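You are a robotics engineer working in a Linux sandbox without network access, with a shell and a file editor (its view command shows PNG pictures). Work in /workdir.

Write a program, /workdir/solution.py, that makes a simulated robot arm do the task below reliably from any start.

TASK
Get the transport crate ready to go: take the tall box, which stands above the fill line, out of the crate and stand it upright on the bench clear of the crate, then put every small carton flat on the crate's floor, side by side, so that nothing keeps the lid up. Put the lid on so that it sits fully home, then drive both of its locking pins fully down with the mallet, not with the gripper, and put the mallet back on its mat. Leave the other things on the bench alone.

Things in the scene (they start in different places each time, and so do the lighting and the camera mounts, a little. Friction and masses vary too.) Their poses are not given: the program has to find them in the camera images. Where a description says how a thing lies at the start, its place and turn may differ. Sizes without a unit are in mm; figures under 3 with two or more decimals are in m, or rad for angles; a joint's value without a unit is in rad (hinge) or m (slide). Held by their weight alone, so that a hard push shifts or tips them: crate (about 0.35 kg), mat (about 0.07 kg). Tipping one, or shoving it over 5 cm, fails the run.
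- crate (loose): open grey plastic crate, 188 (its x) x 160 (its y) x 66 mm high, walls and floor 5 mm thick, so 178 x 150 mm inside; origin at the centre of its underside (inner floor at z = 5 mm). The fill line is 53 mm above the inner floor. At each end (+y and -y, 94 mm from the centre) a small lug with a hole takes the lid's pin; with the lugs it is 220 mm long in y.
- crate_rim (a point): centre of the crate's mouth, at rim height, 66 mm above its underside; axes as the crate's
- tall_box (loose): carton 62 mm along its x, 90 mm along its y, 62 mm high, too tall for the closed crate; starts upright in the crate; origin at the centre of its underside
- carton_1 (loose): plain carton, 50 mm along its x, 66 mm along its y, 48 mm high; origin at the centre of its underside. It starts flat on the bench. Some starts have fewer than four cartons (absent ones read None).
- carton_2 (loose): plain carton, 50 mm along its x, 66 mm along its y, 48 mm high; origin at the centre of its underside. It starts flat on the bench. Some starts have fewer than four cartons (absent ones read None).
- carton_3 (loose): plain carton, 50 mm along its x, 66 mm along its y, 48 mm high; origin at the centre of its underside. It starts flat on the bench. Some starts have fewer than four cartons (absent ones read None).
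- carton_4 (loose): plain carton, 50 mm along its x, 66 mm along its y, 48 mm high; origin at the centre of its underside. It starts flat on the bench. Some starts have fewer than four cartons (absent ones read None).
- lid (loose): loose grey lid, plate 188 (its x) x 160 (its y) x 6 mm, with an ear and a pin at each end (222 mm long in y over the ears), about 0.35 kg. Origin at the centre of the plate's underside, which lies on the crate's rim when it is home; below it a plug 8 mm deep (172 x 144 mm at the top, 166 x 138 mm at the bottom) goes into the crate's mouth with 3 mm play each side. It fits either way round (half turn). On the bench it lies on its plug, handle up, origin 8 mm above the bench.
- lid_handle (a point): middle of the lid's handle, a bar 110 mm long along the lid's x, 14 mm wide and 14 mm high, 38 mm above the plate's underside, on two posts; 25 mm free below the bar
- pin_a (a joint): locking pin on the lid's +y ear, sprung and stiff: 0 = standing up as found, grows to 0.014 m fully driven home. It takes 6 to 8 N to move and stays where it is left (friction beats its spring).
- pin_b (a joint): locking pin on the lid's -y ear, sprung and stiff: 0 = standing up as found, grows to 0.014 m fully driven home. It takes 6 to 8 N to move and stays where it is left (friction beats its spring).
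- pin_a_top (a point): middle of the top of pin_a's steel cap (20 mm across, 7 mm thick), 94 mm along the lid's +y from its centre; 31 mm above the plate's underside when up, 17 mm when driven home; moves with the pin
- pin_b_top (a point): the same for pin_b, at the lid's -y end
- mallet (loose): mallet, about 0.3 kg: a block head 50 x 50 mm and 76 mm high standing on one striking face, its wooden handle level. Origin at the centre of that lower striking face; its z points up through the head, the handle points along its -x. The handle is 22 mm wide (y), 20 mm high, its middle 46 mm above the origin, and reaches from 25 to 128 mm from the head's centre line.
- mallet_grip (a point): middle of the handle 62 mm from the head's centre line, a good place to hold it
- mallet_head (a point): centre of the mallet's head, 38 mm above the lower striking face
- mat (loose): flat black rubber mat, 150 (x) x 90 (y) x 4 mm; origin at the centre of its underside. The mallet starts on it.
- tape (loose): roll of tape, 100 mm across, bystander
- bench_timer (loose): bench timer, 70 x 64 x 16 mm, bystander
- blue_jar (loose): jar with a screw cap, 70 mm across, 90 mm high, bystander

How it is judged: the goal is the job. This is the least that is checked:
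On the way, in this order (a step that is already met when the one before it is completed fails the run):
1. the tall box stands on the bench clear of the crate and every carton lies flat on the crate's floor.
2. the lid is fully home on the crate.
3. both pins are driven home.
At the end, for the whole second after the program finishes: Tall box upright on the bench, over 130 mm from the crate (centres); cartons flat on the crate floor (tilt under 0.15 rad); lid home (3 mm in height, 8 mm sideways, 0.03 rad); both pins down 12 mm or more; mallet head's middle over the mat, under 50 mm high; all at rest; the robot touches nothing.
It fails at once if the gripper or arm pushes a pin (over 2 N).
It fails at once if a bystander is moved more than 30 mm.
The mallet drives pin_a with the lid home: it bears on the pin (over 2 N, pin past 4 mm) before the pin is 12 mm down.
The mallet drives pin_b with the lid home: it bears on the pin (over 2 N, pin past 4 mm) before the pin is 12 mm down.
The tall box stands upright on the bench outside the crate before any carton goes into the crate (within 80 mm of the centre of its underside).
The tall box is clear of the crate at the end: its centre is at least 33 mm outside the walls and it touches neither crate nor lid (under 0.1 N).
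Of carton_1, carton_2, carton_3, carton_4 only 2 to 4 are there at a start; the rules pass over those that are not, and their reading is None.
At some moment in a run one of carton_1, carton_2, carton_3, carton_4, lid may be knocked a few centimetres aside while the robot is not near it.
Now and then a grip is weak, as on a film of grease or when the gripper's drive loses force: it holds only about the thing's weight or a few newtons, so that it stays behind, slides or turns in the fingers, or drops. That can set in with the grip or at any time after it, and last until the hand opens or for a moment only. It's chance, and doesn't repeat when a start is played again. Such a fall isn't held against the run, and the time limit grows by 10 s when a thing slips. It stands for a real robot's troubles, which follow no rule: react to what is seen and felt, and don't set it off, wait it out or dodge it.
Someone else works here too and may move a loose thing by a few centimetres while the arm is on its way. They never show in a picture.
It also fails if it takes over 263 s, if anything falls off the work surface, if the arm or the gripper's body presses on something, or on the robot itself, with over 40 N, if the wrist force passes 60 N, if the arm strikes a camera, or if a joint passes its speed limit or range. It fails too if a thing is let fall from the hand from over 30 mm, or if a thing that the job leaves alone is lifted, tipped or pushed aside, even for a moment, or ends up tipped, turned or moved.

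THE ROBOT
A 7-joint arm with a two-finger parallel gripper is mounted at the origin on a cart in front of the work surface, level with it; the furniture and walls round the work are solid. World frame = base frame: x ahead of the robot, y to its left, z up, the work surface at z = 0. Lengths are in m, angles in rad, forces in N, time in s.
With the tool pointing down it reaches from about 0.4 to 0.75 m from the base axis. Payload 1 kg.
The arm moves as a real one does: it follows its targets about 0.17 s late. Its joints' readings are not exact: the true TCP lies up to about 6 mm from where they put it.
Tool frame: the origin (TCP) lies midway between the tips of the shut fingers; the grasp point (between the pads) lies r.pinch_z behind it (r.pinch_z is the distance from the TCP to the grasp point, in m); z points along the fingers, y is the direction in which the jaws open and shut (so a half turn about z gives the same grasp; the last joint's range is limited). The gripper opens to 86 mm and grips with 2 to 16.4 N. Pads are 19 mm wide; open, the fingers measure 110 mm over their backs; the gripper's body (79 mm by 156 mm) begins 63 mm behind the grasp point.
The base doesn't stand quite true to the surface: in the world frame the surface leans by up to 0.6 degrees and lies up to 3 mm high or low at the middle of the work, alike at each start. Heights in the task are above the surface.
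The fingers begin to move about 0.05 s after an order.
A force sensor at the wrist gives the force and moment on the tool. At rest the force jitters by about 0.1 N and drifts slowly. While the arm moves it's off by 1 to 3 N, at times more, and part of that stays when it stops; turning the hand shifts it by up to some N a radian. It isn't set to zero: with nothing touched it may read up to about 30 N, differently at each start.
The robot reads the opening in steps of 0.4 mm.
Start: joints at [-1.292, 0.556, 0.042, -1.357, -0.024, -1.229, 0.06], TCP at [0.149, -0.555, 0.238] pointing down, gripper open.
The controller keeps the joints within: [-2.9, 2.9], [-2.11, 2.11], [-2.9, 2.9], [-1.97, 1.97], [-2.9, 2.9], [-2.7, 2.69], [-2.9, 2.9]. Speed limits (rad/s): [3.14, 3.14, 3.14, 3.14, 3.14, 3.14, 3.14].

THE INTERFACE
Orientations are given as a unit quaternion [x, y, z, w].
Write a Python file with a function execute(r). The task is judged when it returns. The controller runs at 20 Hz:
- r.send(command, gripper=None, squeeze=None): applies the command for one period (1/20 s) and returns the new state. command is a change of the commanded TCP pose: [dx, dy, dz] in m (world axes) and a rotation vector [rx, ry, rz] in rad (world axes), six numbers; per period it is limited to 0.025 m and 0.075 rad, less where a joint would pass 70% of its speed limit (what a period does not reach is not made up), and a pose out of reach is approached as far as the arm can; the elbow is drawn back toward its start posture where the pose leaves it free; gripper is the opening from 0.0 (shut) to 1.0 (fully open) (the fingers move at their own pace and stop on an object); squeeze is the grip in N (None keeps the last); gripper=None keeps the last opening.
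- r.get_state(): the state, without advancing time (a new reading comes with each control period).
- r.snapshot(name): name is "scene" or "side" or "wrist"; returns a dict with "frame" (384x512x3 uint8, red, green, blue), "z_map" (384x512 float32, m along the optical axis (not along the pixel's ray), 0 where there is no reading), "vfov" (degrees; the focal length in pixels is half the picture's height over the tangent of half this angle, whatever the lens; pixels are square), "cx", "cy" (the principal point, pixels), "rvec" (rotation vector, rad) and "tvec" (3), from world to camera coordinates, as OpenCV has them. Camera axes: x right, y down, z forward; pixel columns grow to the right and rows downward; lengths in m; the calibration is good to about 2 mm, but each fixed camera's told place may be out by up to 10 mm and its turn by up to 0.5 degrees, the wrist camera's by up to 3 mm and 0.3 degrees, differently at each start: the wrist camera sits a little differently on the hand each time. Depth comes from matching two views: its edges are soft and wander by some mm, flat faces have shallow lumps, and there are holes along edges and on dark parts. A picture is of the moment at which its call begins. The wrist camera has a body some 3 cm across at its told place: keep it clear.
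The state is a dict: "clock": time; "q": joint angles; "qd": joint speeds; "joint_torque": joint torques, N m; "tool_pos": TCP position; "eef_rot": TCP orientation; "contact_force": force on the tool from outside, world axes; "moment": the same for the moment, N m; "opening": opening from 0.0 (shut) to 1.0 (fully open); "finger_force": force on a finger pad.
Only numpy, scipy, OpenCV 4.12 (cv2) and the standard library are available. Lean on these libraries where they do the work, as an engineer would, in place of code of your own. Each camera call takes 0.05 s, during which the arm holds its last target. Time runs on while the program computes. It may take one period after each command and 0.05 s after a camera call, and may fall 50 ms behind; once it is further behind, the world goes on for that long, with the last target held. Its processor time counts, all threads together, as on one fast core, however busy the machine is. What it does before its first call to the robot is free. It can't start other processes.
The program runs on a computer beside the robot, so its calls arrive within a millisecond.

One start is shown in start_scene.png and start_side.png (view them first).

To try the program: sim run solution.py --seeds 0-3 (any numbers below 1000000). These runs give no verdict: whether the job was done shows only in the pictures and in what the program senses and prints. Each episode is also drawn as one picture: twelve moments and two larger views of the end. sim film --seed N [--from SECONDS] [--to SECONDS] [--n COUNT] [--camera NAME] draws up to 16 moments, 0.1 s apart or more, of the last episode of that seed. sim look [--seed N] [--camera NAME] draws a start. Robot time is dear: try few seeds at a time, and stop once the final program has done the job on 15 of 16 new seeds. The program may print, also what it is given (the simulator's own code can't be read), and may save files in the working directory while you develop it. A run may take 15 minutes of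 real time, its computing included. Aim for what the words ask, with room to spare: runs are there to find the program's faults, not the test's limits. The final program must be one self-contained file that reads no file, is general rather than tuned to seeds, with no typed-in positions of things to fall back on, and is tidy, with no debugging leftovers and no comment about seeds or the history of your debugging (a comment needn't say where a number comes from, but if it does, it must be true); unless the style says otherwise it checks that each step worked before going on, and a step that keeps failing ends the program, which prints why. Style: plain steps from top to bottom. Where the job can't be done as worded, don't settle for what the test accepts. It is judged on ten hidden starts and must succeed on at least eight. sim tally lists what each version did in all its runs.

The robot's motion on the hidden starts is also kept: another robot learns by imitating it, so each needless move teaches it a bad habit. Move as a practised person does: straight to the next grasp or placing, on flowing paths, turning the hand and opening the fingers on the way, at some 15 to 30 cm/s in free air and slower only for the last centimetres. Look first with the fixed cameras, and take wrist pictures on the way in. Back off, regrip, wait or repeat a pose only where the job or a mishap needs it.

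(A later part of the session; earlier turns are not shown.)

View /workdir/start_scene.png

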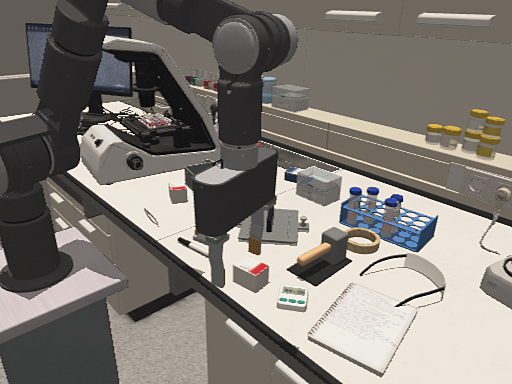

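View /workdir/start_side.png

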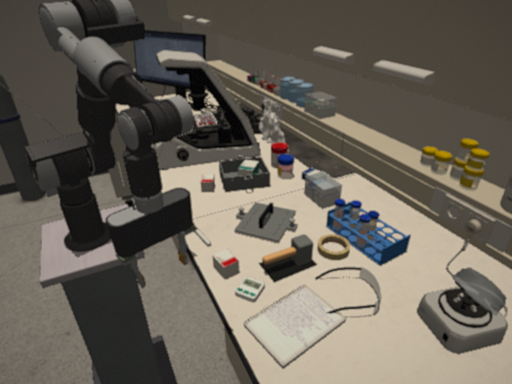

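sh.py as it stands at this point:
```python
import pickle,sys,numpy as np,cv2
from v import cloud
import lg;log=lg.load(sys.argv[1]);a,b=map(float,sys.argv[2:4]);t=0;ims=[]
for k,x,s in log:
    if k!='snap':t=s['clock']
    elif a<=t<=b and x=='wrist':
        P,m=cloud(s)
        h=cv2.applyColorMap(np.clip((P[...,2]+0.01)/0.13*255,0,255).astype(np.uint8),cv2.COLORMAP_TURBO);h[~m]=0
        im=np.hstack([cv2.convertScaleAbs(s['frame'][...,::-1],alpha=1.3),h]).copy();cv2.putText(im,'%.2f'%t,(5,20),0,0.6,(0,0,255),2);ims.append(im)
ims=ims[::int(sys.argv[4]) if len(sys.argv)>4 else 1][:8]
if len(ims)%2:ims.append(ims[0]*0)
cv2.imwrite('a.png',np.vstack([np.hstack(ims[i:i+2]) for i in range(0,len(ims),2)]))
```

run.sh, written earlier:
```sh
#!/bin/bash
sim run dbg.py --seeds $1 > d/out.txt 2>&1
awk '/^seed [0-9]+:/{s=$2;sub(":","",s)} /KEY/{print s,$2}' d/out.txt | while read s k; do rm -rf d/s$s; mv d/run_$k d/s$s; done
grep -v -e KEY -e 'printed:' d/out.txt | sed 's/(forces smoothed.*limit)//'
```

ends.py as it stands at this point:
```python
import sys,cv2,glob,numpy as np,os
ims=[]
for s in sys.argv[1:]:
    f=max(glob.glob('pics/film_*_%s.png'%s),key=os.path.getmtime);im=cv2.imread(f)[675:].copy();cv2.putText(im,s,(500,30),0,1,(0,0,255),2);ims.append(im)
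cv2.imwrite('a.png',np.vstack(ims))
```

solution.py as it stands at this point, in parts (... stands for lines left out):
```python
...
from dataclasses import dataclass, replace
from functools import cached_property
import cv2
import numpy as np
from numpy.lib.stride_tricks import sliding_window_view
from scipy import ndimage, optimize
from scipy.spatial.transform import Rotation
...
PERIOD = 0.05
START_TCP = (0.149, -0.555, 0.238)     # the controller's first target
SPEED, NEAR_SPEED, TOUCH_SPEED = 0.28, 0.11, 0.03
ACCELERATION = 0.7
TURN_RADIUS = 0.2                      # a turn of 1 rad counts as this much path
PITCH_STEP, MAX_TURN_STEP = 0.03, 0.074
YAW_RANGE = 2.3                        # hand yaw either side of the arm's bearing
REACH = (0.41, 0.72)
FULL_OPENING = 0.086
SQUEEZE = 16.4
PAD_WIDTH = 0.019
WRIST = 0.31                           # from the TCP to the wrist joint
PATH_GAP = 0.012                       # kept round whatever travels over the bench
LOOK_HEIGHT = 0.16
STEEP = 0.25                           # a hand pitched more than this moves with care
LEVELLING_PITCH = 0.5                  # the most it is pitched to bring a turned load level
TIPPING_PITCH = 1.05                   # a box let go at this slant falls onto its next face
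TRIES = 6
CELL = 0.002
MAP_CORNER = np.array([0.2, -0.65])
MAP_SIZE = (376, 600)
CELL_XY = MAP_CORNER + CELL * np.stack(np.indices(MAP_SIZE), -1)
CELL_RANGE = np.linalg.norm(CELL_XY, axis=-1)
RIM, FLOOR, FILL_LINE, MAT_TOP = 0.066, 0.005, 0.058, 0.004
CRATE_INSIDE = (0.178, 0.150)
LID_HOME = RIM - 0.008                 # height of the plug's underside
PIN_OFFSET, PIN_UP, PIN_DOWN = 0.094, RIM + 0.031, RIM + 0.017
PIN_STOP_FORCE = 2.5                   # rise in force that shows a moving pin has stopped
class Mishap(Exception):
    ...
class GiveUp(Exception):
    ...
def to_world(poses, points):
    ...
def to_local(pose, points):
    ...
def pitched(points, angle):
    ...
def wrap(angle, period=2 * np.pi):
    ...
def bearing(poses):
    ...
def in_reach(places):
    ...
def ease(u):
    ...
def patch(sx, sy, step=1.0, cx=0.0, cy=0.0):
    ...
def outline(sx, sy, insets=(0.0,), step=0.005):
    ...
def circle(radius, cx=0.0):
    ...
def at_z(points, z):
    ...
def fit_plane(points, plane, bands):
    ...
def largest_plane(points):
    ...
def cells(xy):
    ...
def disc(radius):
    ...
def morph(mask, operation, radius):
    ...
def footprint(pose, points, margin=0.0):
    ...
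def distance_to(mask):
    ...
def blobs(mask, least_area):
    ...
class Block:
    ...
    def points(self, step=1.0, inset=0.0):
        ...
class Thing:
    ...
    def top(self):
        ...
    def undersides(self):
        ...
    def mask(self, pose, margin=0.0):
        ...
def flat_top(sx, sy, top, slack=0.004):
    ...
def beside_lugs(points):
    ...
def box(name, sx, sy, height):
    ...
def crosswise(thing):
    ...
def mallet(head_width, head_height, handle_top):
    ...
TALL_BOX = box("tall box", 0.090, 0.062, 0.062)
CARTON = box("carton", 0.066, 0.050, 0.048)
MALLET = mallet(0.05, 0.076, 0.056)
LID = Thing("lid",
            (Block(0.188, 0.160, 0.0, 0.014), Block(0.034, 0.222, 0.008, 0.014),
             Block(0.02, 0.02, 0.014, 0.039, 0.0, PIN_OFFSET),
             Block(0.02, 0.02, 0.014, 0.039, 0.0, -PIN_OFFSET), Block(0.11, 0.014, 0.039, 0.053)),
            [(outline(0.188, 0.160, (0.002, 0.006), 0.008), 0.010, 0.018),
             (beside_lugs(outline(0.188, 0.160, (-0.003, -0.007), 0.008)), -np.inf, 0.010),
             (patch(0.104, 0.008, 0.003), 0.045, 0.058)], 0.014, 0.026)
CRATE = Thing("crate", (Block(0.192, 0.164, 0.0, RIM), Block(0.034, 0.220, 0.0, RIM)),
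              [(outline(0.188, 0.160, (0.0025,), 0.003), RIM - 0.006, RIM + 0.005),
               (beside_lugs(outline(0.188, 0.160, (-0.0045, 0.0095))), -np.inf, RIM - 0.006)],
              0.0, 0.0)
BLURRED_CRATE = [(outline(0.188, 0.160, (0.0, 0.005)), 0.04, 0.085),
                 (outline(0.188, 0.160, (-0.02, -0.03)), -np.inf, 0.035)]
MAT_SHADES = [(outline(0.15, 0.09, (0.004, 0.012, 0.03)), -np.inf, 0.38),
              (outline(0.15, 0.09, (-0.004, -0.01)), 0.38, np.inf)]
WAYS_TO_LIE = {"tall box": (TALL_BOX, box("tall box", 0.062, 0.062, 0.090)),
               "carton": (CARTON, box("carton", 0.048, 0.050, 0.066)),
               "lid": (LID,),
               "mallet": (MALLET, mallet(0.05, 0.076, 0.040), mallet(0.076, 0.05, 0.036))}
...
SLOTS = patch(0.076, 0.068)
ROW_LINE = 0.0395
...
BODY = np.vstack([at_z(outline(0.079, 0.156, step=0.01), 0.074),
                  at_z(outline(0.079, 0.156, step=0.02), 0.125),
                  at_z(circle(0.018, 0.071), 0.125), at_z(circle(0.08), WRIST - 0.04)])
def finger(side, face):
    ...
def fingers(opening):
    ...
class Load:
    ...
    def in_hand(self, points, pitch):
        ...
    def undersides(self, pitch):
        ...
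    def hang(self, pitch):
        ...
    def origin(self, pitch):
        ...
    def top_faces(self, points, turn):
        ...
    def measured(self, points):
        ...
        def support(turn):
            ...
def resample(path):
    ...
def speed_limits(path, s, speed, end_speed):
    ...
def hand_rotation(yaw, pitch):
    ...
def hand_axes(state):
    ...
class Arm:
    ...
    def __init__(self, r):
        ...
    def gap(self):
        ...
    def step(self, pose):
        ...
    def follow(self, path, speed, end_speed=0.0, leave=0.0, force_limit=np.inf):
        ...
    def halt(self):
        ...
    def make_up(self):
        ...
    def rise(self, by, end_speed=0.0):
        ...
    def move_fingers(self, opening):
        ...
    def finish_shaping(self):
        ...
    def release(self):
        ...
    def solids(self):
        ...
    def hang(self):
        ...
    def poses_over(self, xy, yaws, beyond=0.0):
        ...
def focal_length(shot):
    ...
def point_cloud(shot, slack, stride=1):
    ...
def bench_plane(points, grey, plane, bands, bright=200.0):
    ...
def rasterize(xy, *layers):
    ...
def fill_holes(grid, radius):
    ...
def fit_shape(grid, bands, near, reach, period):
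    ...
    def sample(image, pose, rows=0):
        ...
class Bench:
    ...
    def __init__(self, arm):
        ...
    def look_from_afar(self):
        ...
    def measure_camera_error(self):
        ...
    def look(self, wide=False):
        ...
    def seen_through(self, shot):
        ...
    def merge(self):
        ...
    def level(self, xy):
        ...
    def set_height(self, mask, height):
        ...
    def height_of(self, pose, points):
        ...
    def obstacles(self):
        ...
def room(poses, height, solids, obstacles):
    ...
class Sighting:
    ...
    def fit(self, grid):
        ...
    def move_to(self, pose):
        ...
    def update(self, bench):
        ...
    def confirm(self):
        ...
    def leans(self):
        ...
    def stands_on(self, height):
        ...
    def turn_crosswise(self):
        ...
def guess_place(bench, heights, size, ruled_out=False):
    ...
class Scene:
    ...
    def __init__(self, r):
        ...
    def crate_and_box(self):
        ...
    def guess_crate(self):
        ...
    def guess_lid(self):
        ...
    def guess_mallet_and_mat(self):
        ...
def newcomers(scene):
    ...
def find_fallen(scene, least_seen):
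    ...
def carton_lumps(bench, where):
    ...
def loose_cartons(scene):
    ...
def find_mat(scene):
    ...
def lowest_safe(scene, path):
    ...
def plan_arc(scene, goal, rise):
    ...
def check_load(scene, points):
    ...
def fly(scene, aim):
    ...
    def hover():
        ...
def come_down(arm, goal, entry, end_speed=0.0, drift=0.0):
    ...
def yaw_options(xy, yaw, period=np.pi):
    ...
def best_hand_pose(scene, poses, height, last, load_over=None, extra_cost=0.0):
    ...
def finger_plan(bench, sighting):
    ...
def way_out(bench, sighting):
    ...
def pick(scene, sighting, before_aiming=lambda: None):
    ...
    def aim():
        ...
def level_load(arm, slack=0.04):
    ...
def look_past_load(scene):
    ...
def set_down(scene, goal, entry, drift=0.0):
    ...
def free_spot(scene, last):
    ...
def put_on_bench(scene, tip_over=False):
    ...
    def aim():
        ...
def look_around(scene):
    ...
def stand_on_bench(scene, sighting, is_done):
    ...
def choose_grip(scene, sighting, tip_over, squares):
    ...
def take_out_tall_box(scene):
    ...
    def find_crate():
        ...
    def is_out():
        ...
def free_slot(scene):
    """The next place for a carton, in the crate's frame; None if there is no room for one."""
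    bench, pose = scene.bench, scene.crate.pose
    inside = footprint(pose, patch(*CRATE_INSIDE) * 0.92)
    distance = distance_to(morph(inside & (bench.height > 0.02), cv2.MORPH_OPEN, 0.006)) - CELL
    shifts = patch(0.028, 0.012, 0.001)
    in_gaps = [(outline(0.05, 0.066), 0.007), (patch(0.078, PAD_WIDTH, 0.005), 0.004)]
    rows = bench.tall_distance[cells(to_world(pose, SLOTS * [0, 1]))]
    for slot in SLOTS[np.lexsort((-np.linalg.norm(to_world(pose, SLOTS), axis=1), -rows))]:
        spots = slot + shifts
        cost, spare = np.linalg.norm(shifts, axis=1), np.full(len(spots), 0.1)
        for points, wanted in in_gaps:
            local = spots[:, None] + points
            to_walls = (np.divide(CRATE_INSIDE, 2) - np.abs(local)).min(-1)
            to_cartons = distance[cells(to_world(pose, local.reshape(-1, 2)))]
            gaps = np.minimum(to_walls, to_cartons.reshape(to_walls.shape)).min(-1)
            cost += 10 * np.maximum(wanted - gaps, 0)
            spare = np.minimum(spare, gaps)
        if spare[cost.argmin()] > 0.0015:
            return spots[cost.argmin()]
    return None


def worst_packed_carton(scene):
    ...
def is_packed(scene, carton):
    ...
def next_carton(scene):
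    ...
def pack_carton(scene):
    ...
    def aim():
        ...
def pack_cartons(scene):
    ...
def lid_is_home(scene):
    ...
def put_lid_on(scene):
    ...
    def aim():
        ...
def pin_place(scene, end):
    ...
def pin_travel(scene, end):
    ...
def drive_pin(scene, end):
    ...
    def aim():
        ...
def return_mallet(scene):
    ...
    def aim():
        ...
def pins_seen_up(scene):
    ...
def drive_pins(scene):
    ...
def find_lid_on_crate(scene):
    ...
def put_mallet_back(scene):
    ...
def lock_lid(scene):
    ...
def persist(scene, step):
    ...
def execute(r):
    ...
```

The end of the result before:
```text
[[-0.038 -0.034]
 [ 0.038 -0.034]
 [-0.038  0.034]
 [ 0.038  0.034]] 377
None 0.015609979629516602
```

```bash
cd /workdir && ./run.sh 200,8; grep -E "slot|setdown|crate|s:" d/s8/log.txt | awk '$1>8 && $1<38' | uniq -f1 | cut -c1-90;  python3 sh.py 8 33 38 1
```

View /workdir/a.png

```text
seed 200: ran (55.34 s, 0.09 s of it while the program computed)
  peaks : {'wrist_N': 12.74, 'joint_speed': 0.33}
    46.35 pin 1 travel 0.0141 turn 0.024 [0.5642, 0.2375, 0.112, 0.7963]
    48.85 pin -1 travel 0.0144 turn 0.029 [0.5339, 0.0517, 0.1109, 0.7963]
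    53.90 caps [0.084, 0.0841]
    53.90 Done: tall box out, cartons in, lid home, pins driven, mallet on its mat.
seed 8: ran (58.73 s, 0.13 s of it while the program computed)
  peaks : {'wrist_N': 11.89, 'joint_speed': 0.38}; upsets: ['carton_1 was moved 16 mm at 9.7 s', 'carton_4 knocked at 15.1 s']
    50.00 pin 1 travel 0.0150 turn 0.050 [0.5534, 0.2319, 0.1148, 0.8178]
    52.60 pin -1 travel 0.0151 turn 0.074 [0.5791, 0.044, 0.1125, 0.8178]
    57.30 caps [0.0833, 0.0836]
    57.30 Done: tall box out, cartons in, lid home, pins driven, mallet on its mat.
seed 8 drawn, picture: /workdir/pics/film_62_8.png
seed 200 drawn, picture: /workdir/pics/film_62_200.png
2 run
11.20   slot [0.038, -0.034]
11.20   fit crate [0.5887, 0.1627, 0.1318] base 0.0000 seen 0.96 agr 0.90 
11.20   slot [0.038, -0.034]
12.10   fit crate [0.5889, 0.1626, 0.1324] base 0.0000 seen 0.96 agr 0.90 
12.10   slot [0.038, -0.034]
12.50   fit crate [0.5887, 0.1628, 0.1317] base 0.0000 seen 0.97 agr 0.91 
12.50   slot [0.038, -0.034]
13.00   fit crate [0.5886, 0.163, 0.1343] base 0.0000 seen 0.97 agr 0.93 
13.00   slot [0.038, -0.034]
14.45   setdown True [0.0008, -0.006, -0.0004]
14.45   slot [-0.038, -0.034]
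17.45   fit crate [0.5883, 0.1629, 0.1306] base 0.0000 seen 0.99 agr 0.93 
17.45   slot [-0.038, -0.034]
18.15   fit crate [0.5883, 0.163, 0.1302] base 0.0000 seen 0.99 agr 0.93 
18.15   slot [-0.038, -0.034]
18.65   fit crate [0.5882, 0.1629, 0.1326] base 0.0000 seen 0.99 agr 0.93 
18.65   slot [-0.038, -0.034]
20.10   setdown True [0.0009, -0.0058, -0.0002]
20.10   slot [0.038, 0.036]
23.45   fit crate [0.5884, 0.1627, 0.1353] base 0.0000 seen 0.99 agr 0.92 
23.45   slot [0.038, 0.036]
24.30   fit crate [0.5885, 0.1627, 0.1358] base 0.0000 seen 0.99 agr 0.92 
24.30   slot [0.038, 0.036]
24.95   fit crate [0.5885, 0.1626, 0.1339] base 0.0000 seen 0.99 agr 0.92 
24.95   slot [0.038, 0.036]
25.50   fit crate [0.5886, 0.163, 0.1339] base 0.0000 seen 0.98 agr 0.94 
25.50   slot [0.038, 0.036]
26.95   setdown True [-0.0006, 0.0029, -0.0008]
26.95   slot [-0.038, 0.036]
30.70   fit crate [0.5884, 0.1631, 0.1382] base 0.0000 seen 0.98 agr 0.93 
30.70   slot [-0.038, 0.036]
31.60   fit crate [0.5884, 0.1631, 0.1381] base 0.0000 seen 0.98 agr 0.93 
31.60   slot [-0.038, 0.036]
32.25   fit crate [0.5885, 0.1629, 0.136] base 0.0000 seen 0.99 agr 0.93 
32.25   slot [-0.038, 0.036]
32.80   fit crate [0.5883, 0.163, 0.1338] base 0.0000 seen 0.99 agr 0.94 
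32.80   slot [-0.038, 0.036]
34.25   setdown True [-0.0002, 0.0031, 0.0001]
37.95   fit crate [0.5883, 0.1629, 0.1345] base 0.0000 seen 0.99 agr 0.92
```

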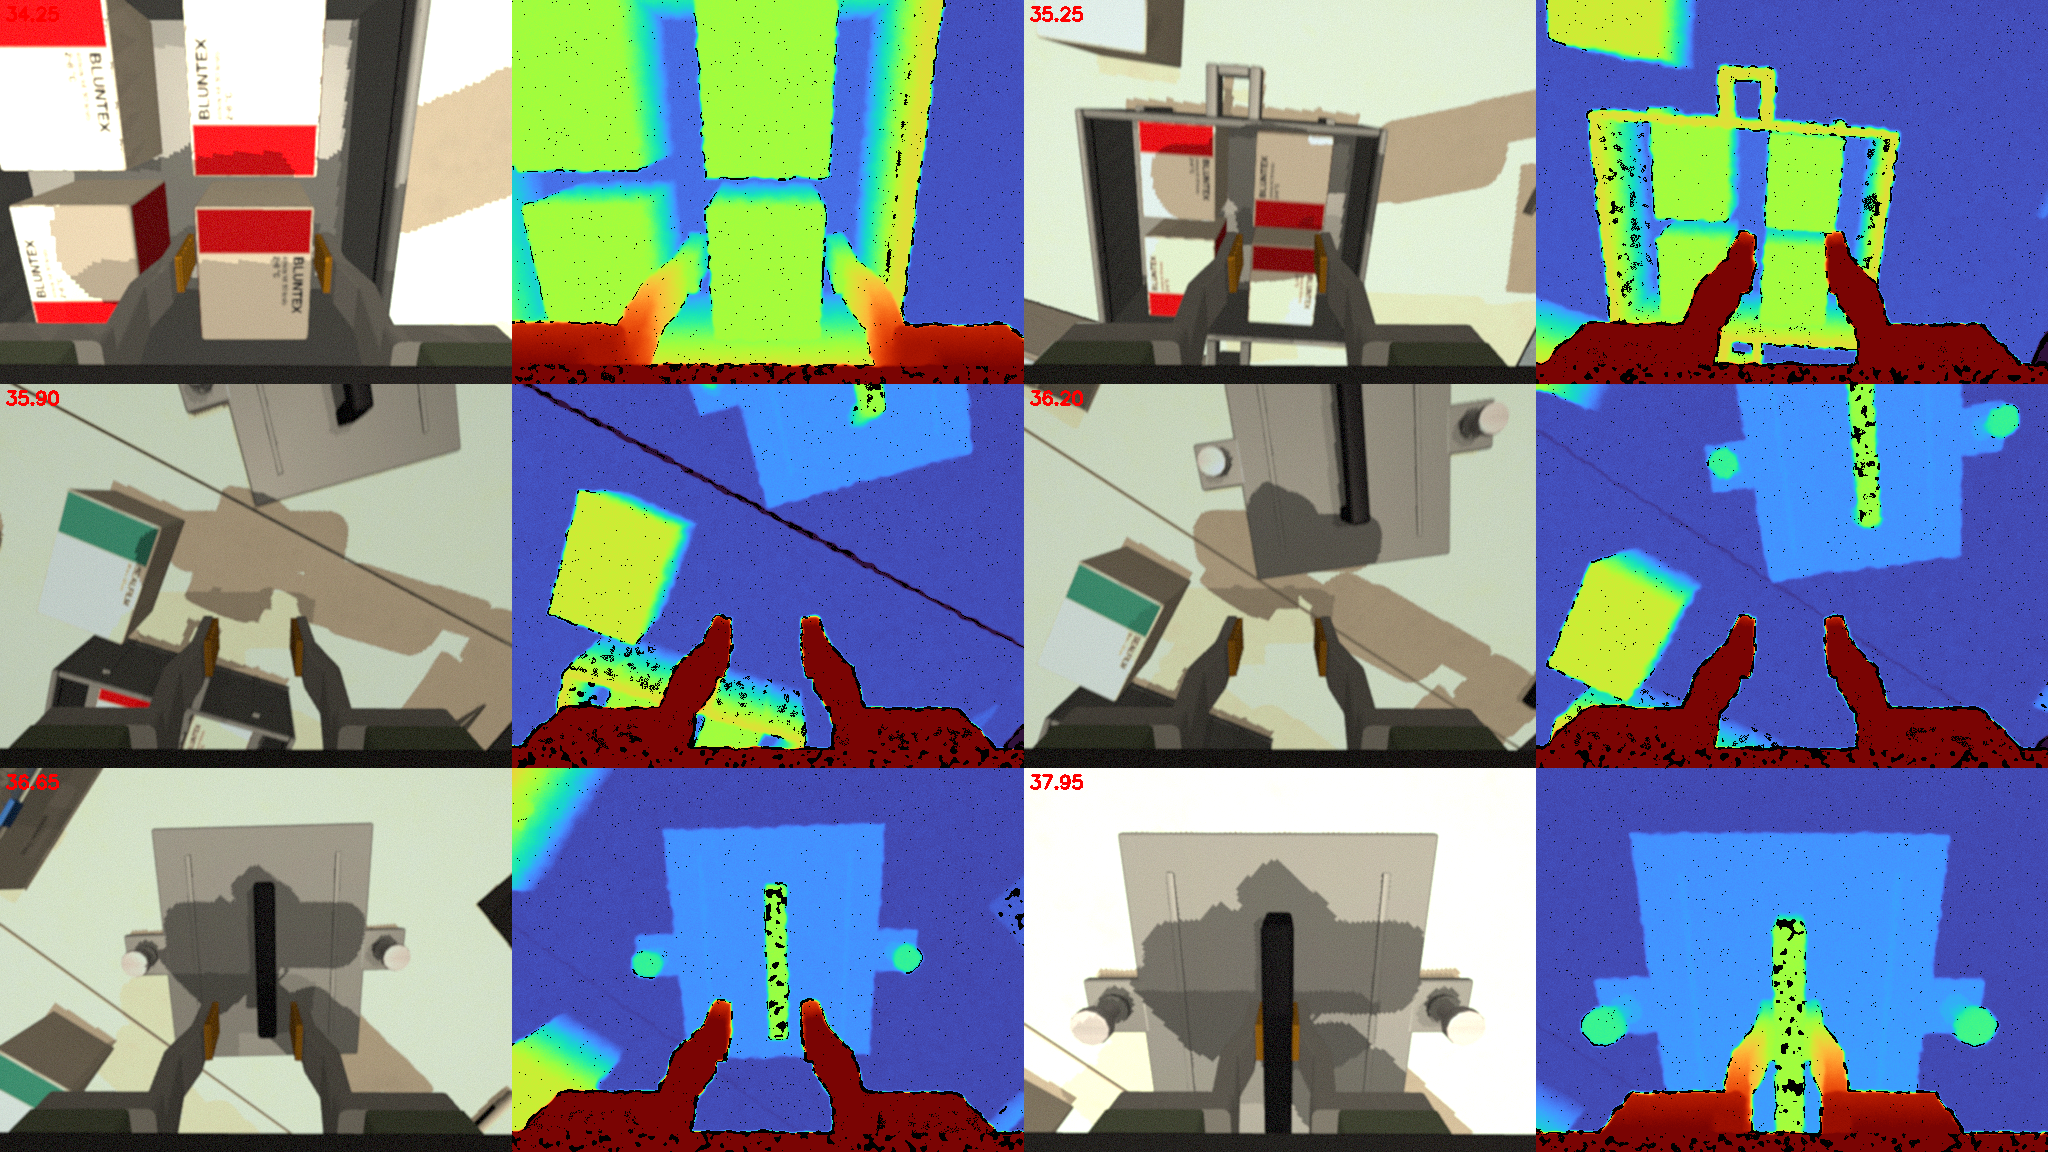

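```bash
cd /workdir && sed -i 's/(outline(0.05, 0.066), 0.007)/(outline(0.05, 0.066), 0.005)/' solution.py && md5sum solution.py && sim run solution.py --seeds 300-303 | sed 's/(forces smoothed.*limit)//'; cat > ends.py <<'E'
import sys,cv2,glob,numpy as np,os
ims=[]
for s in sys.argv[1:]:
    f=max(glob.glob('pics/film_*_%s.png'%s),key=os.path.getmtime);a=cv2.imread(f);im=np.hstack([a[675:],cv2.resize(a[450:675,900:],None,fx=2,fy=2)]).copy();cv2.putText(im,s,(500,30),0,1,(0,0,255),2);ims.append(im)
cv2.imwrite('a.png',np.vstack(ims))
E
python3 ends.py 300 301 302 303
```

View /workdir/a.png

```text
8531787cfeb1702de8d36fb3075312dd  solution.py
seed 300: ran (44.21 s, 0.06 s of it while the program computed)
  peaks : {'wrist_N': 11.79, 'joint_speed': 0.38}; upsets: ['carton_2 was moved 15 mm at 1.9 s']
  printed:
    Done: tall box out, cartons in, lid home, pins driven, mallet on its mat.
seed 301: ran (9.5 s)
  peaks : {'wrist_N': 2.89, 'joint_speed': 0.33}; upsets: ['carton_1 was moved 23 mm at 1.3 s']
  printed:
    5.3 s: the tall box slipped out of the fingers
    Stopped: there is no free place on the bench for the tall box.
seed 302: ran (53.9 s)
  peaks : {'wrist_N': 13.87, 'joint_speed': 0.3}; upsets: ['carton_1 was moved 35 mm at 1.2 s']
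  printed:
    Done: tall box out, cartons in, lid home, pins driven, mallet on its mat.
seed 303: ran (58.87 s, 0.07 s of it while the program computed)
  peaks : {'wrist_N': 12.91, 'joint_speed': 0.39}; upsets: ['carton_4 knocked at 51.8 s']
  printed:
    11.0 s: the grip on the carton did not hold
    Done: tall box out, cartons in, lid home, pins driven, mallet on its mat.
seed 300 drawn, picture: /workdir/pics/film_66_300.png
seed 301 drawn, picture: /workdir/pics/film_66_301.png
seed 302 drawn, picture: /workdir/pics/film_66_302.png
seed 303 drawn, picture: /workdir/pics/film_66_303.png
4 run
```

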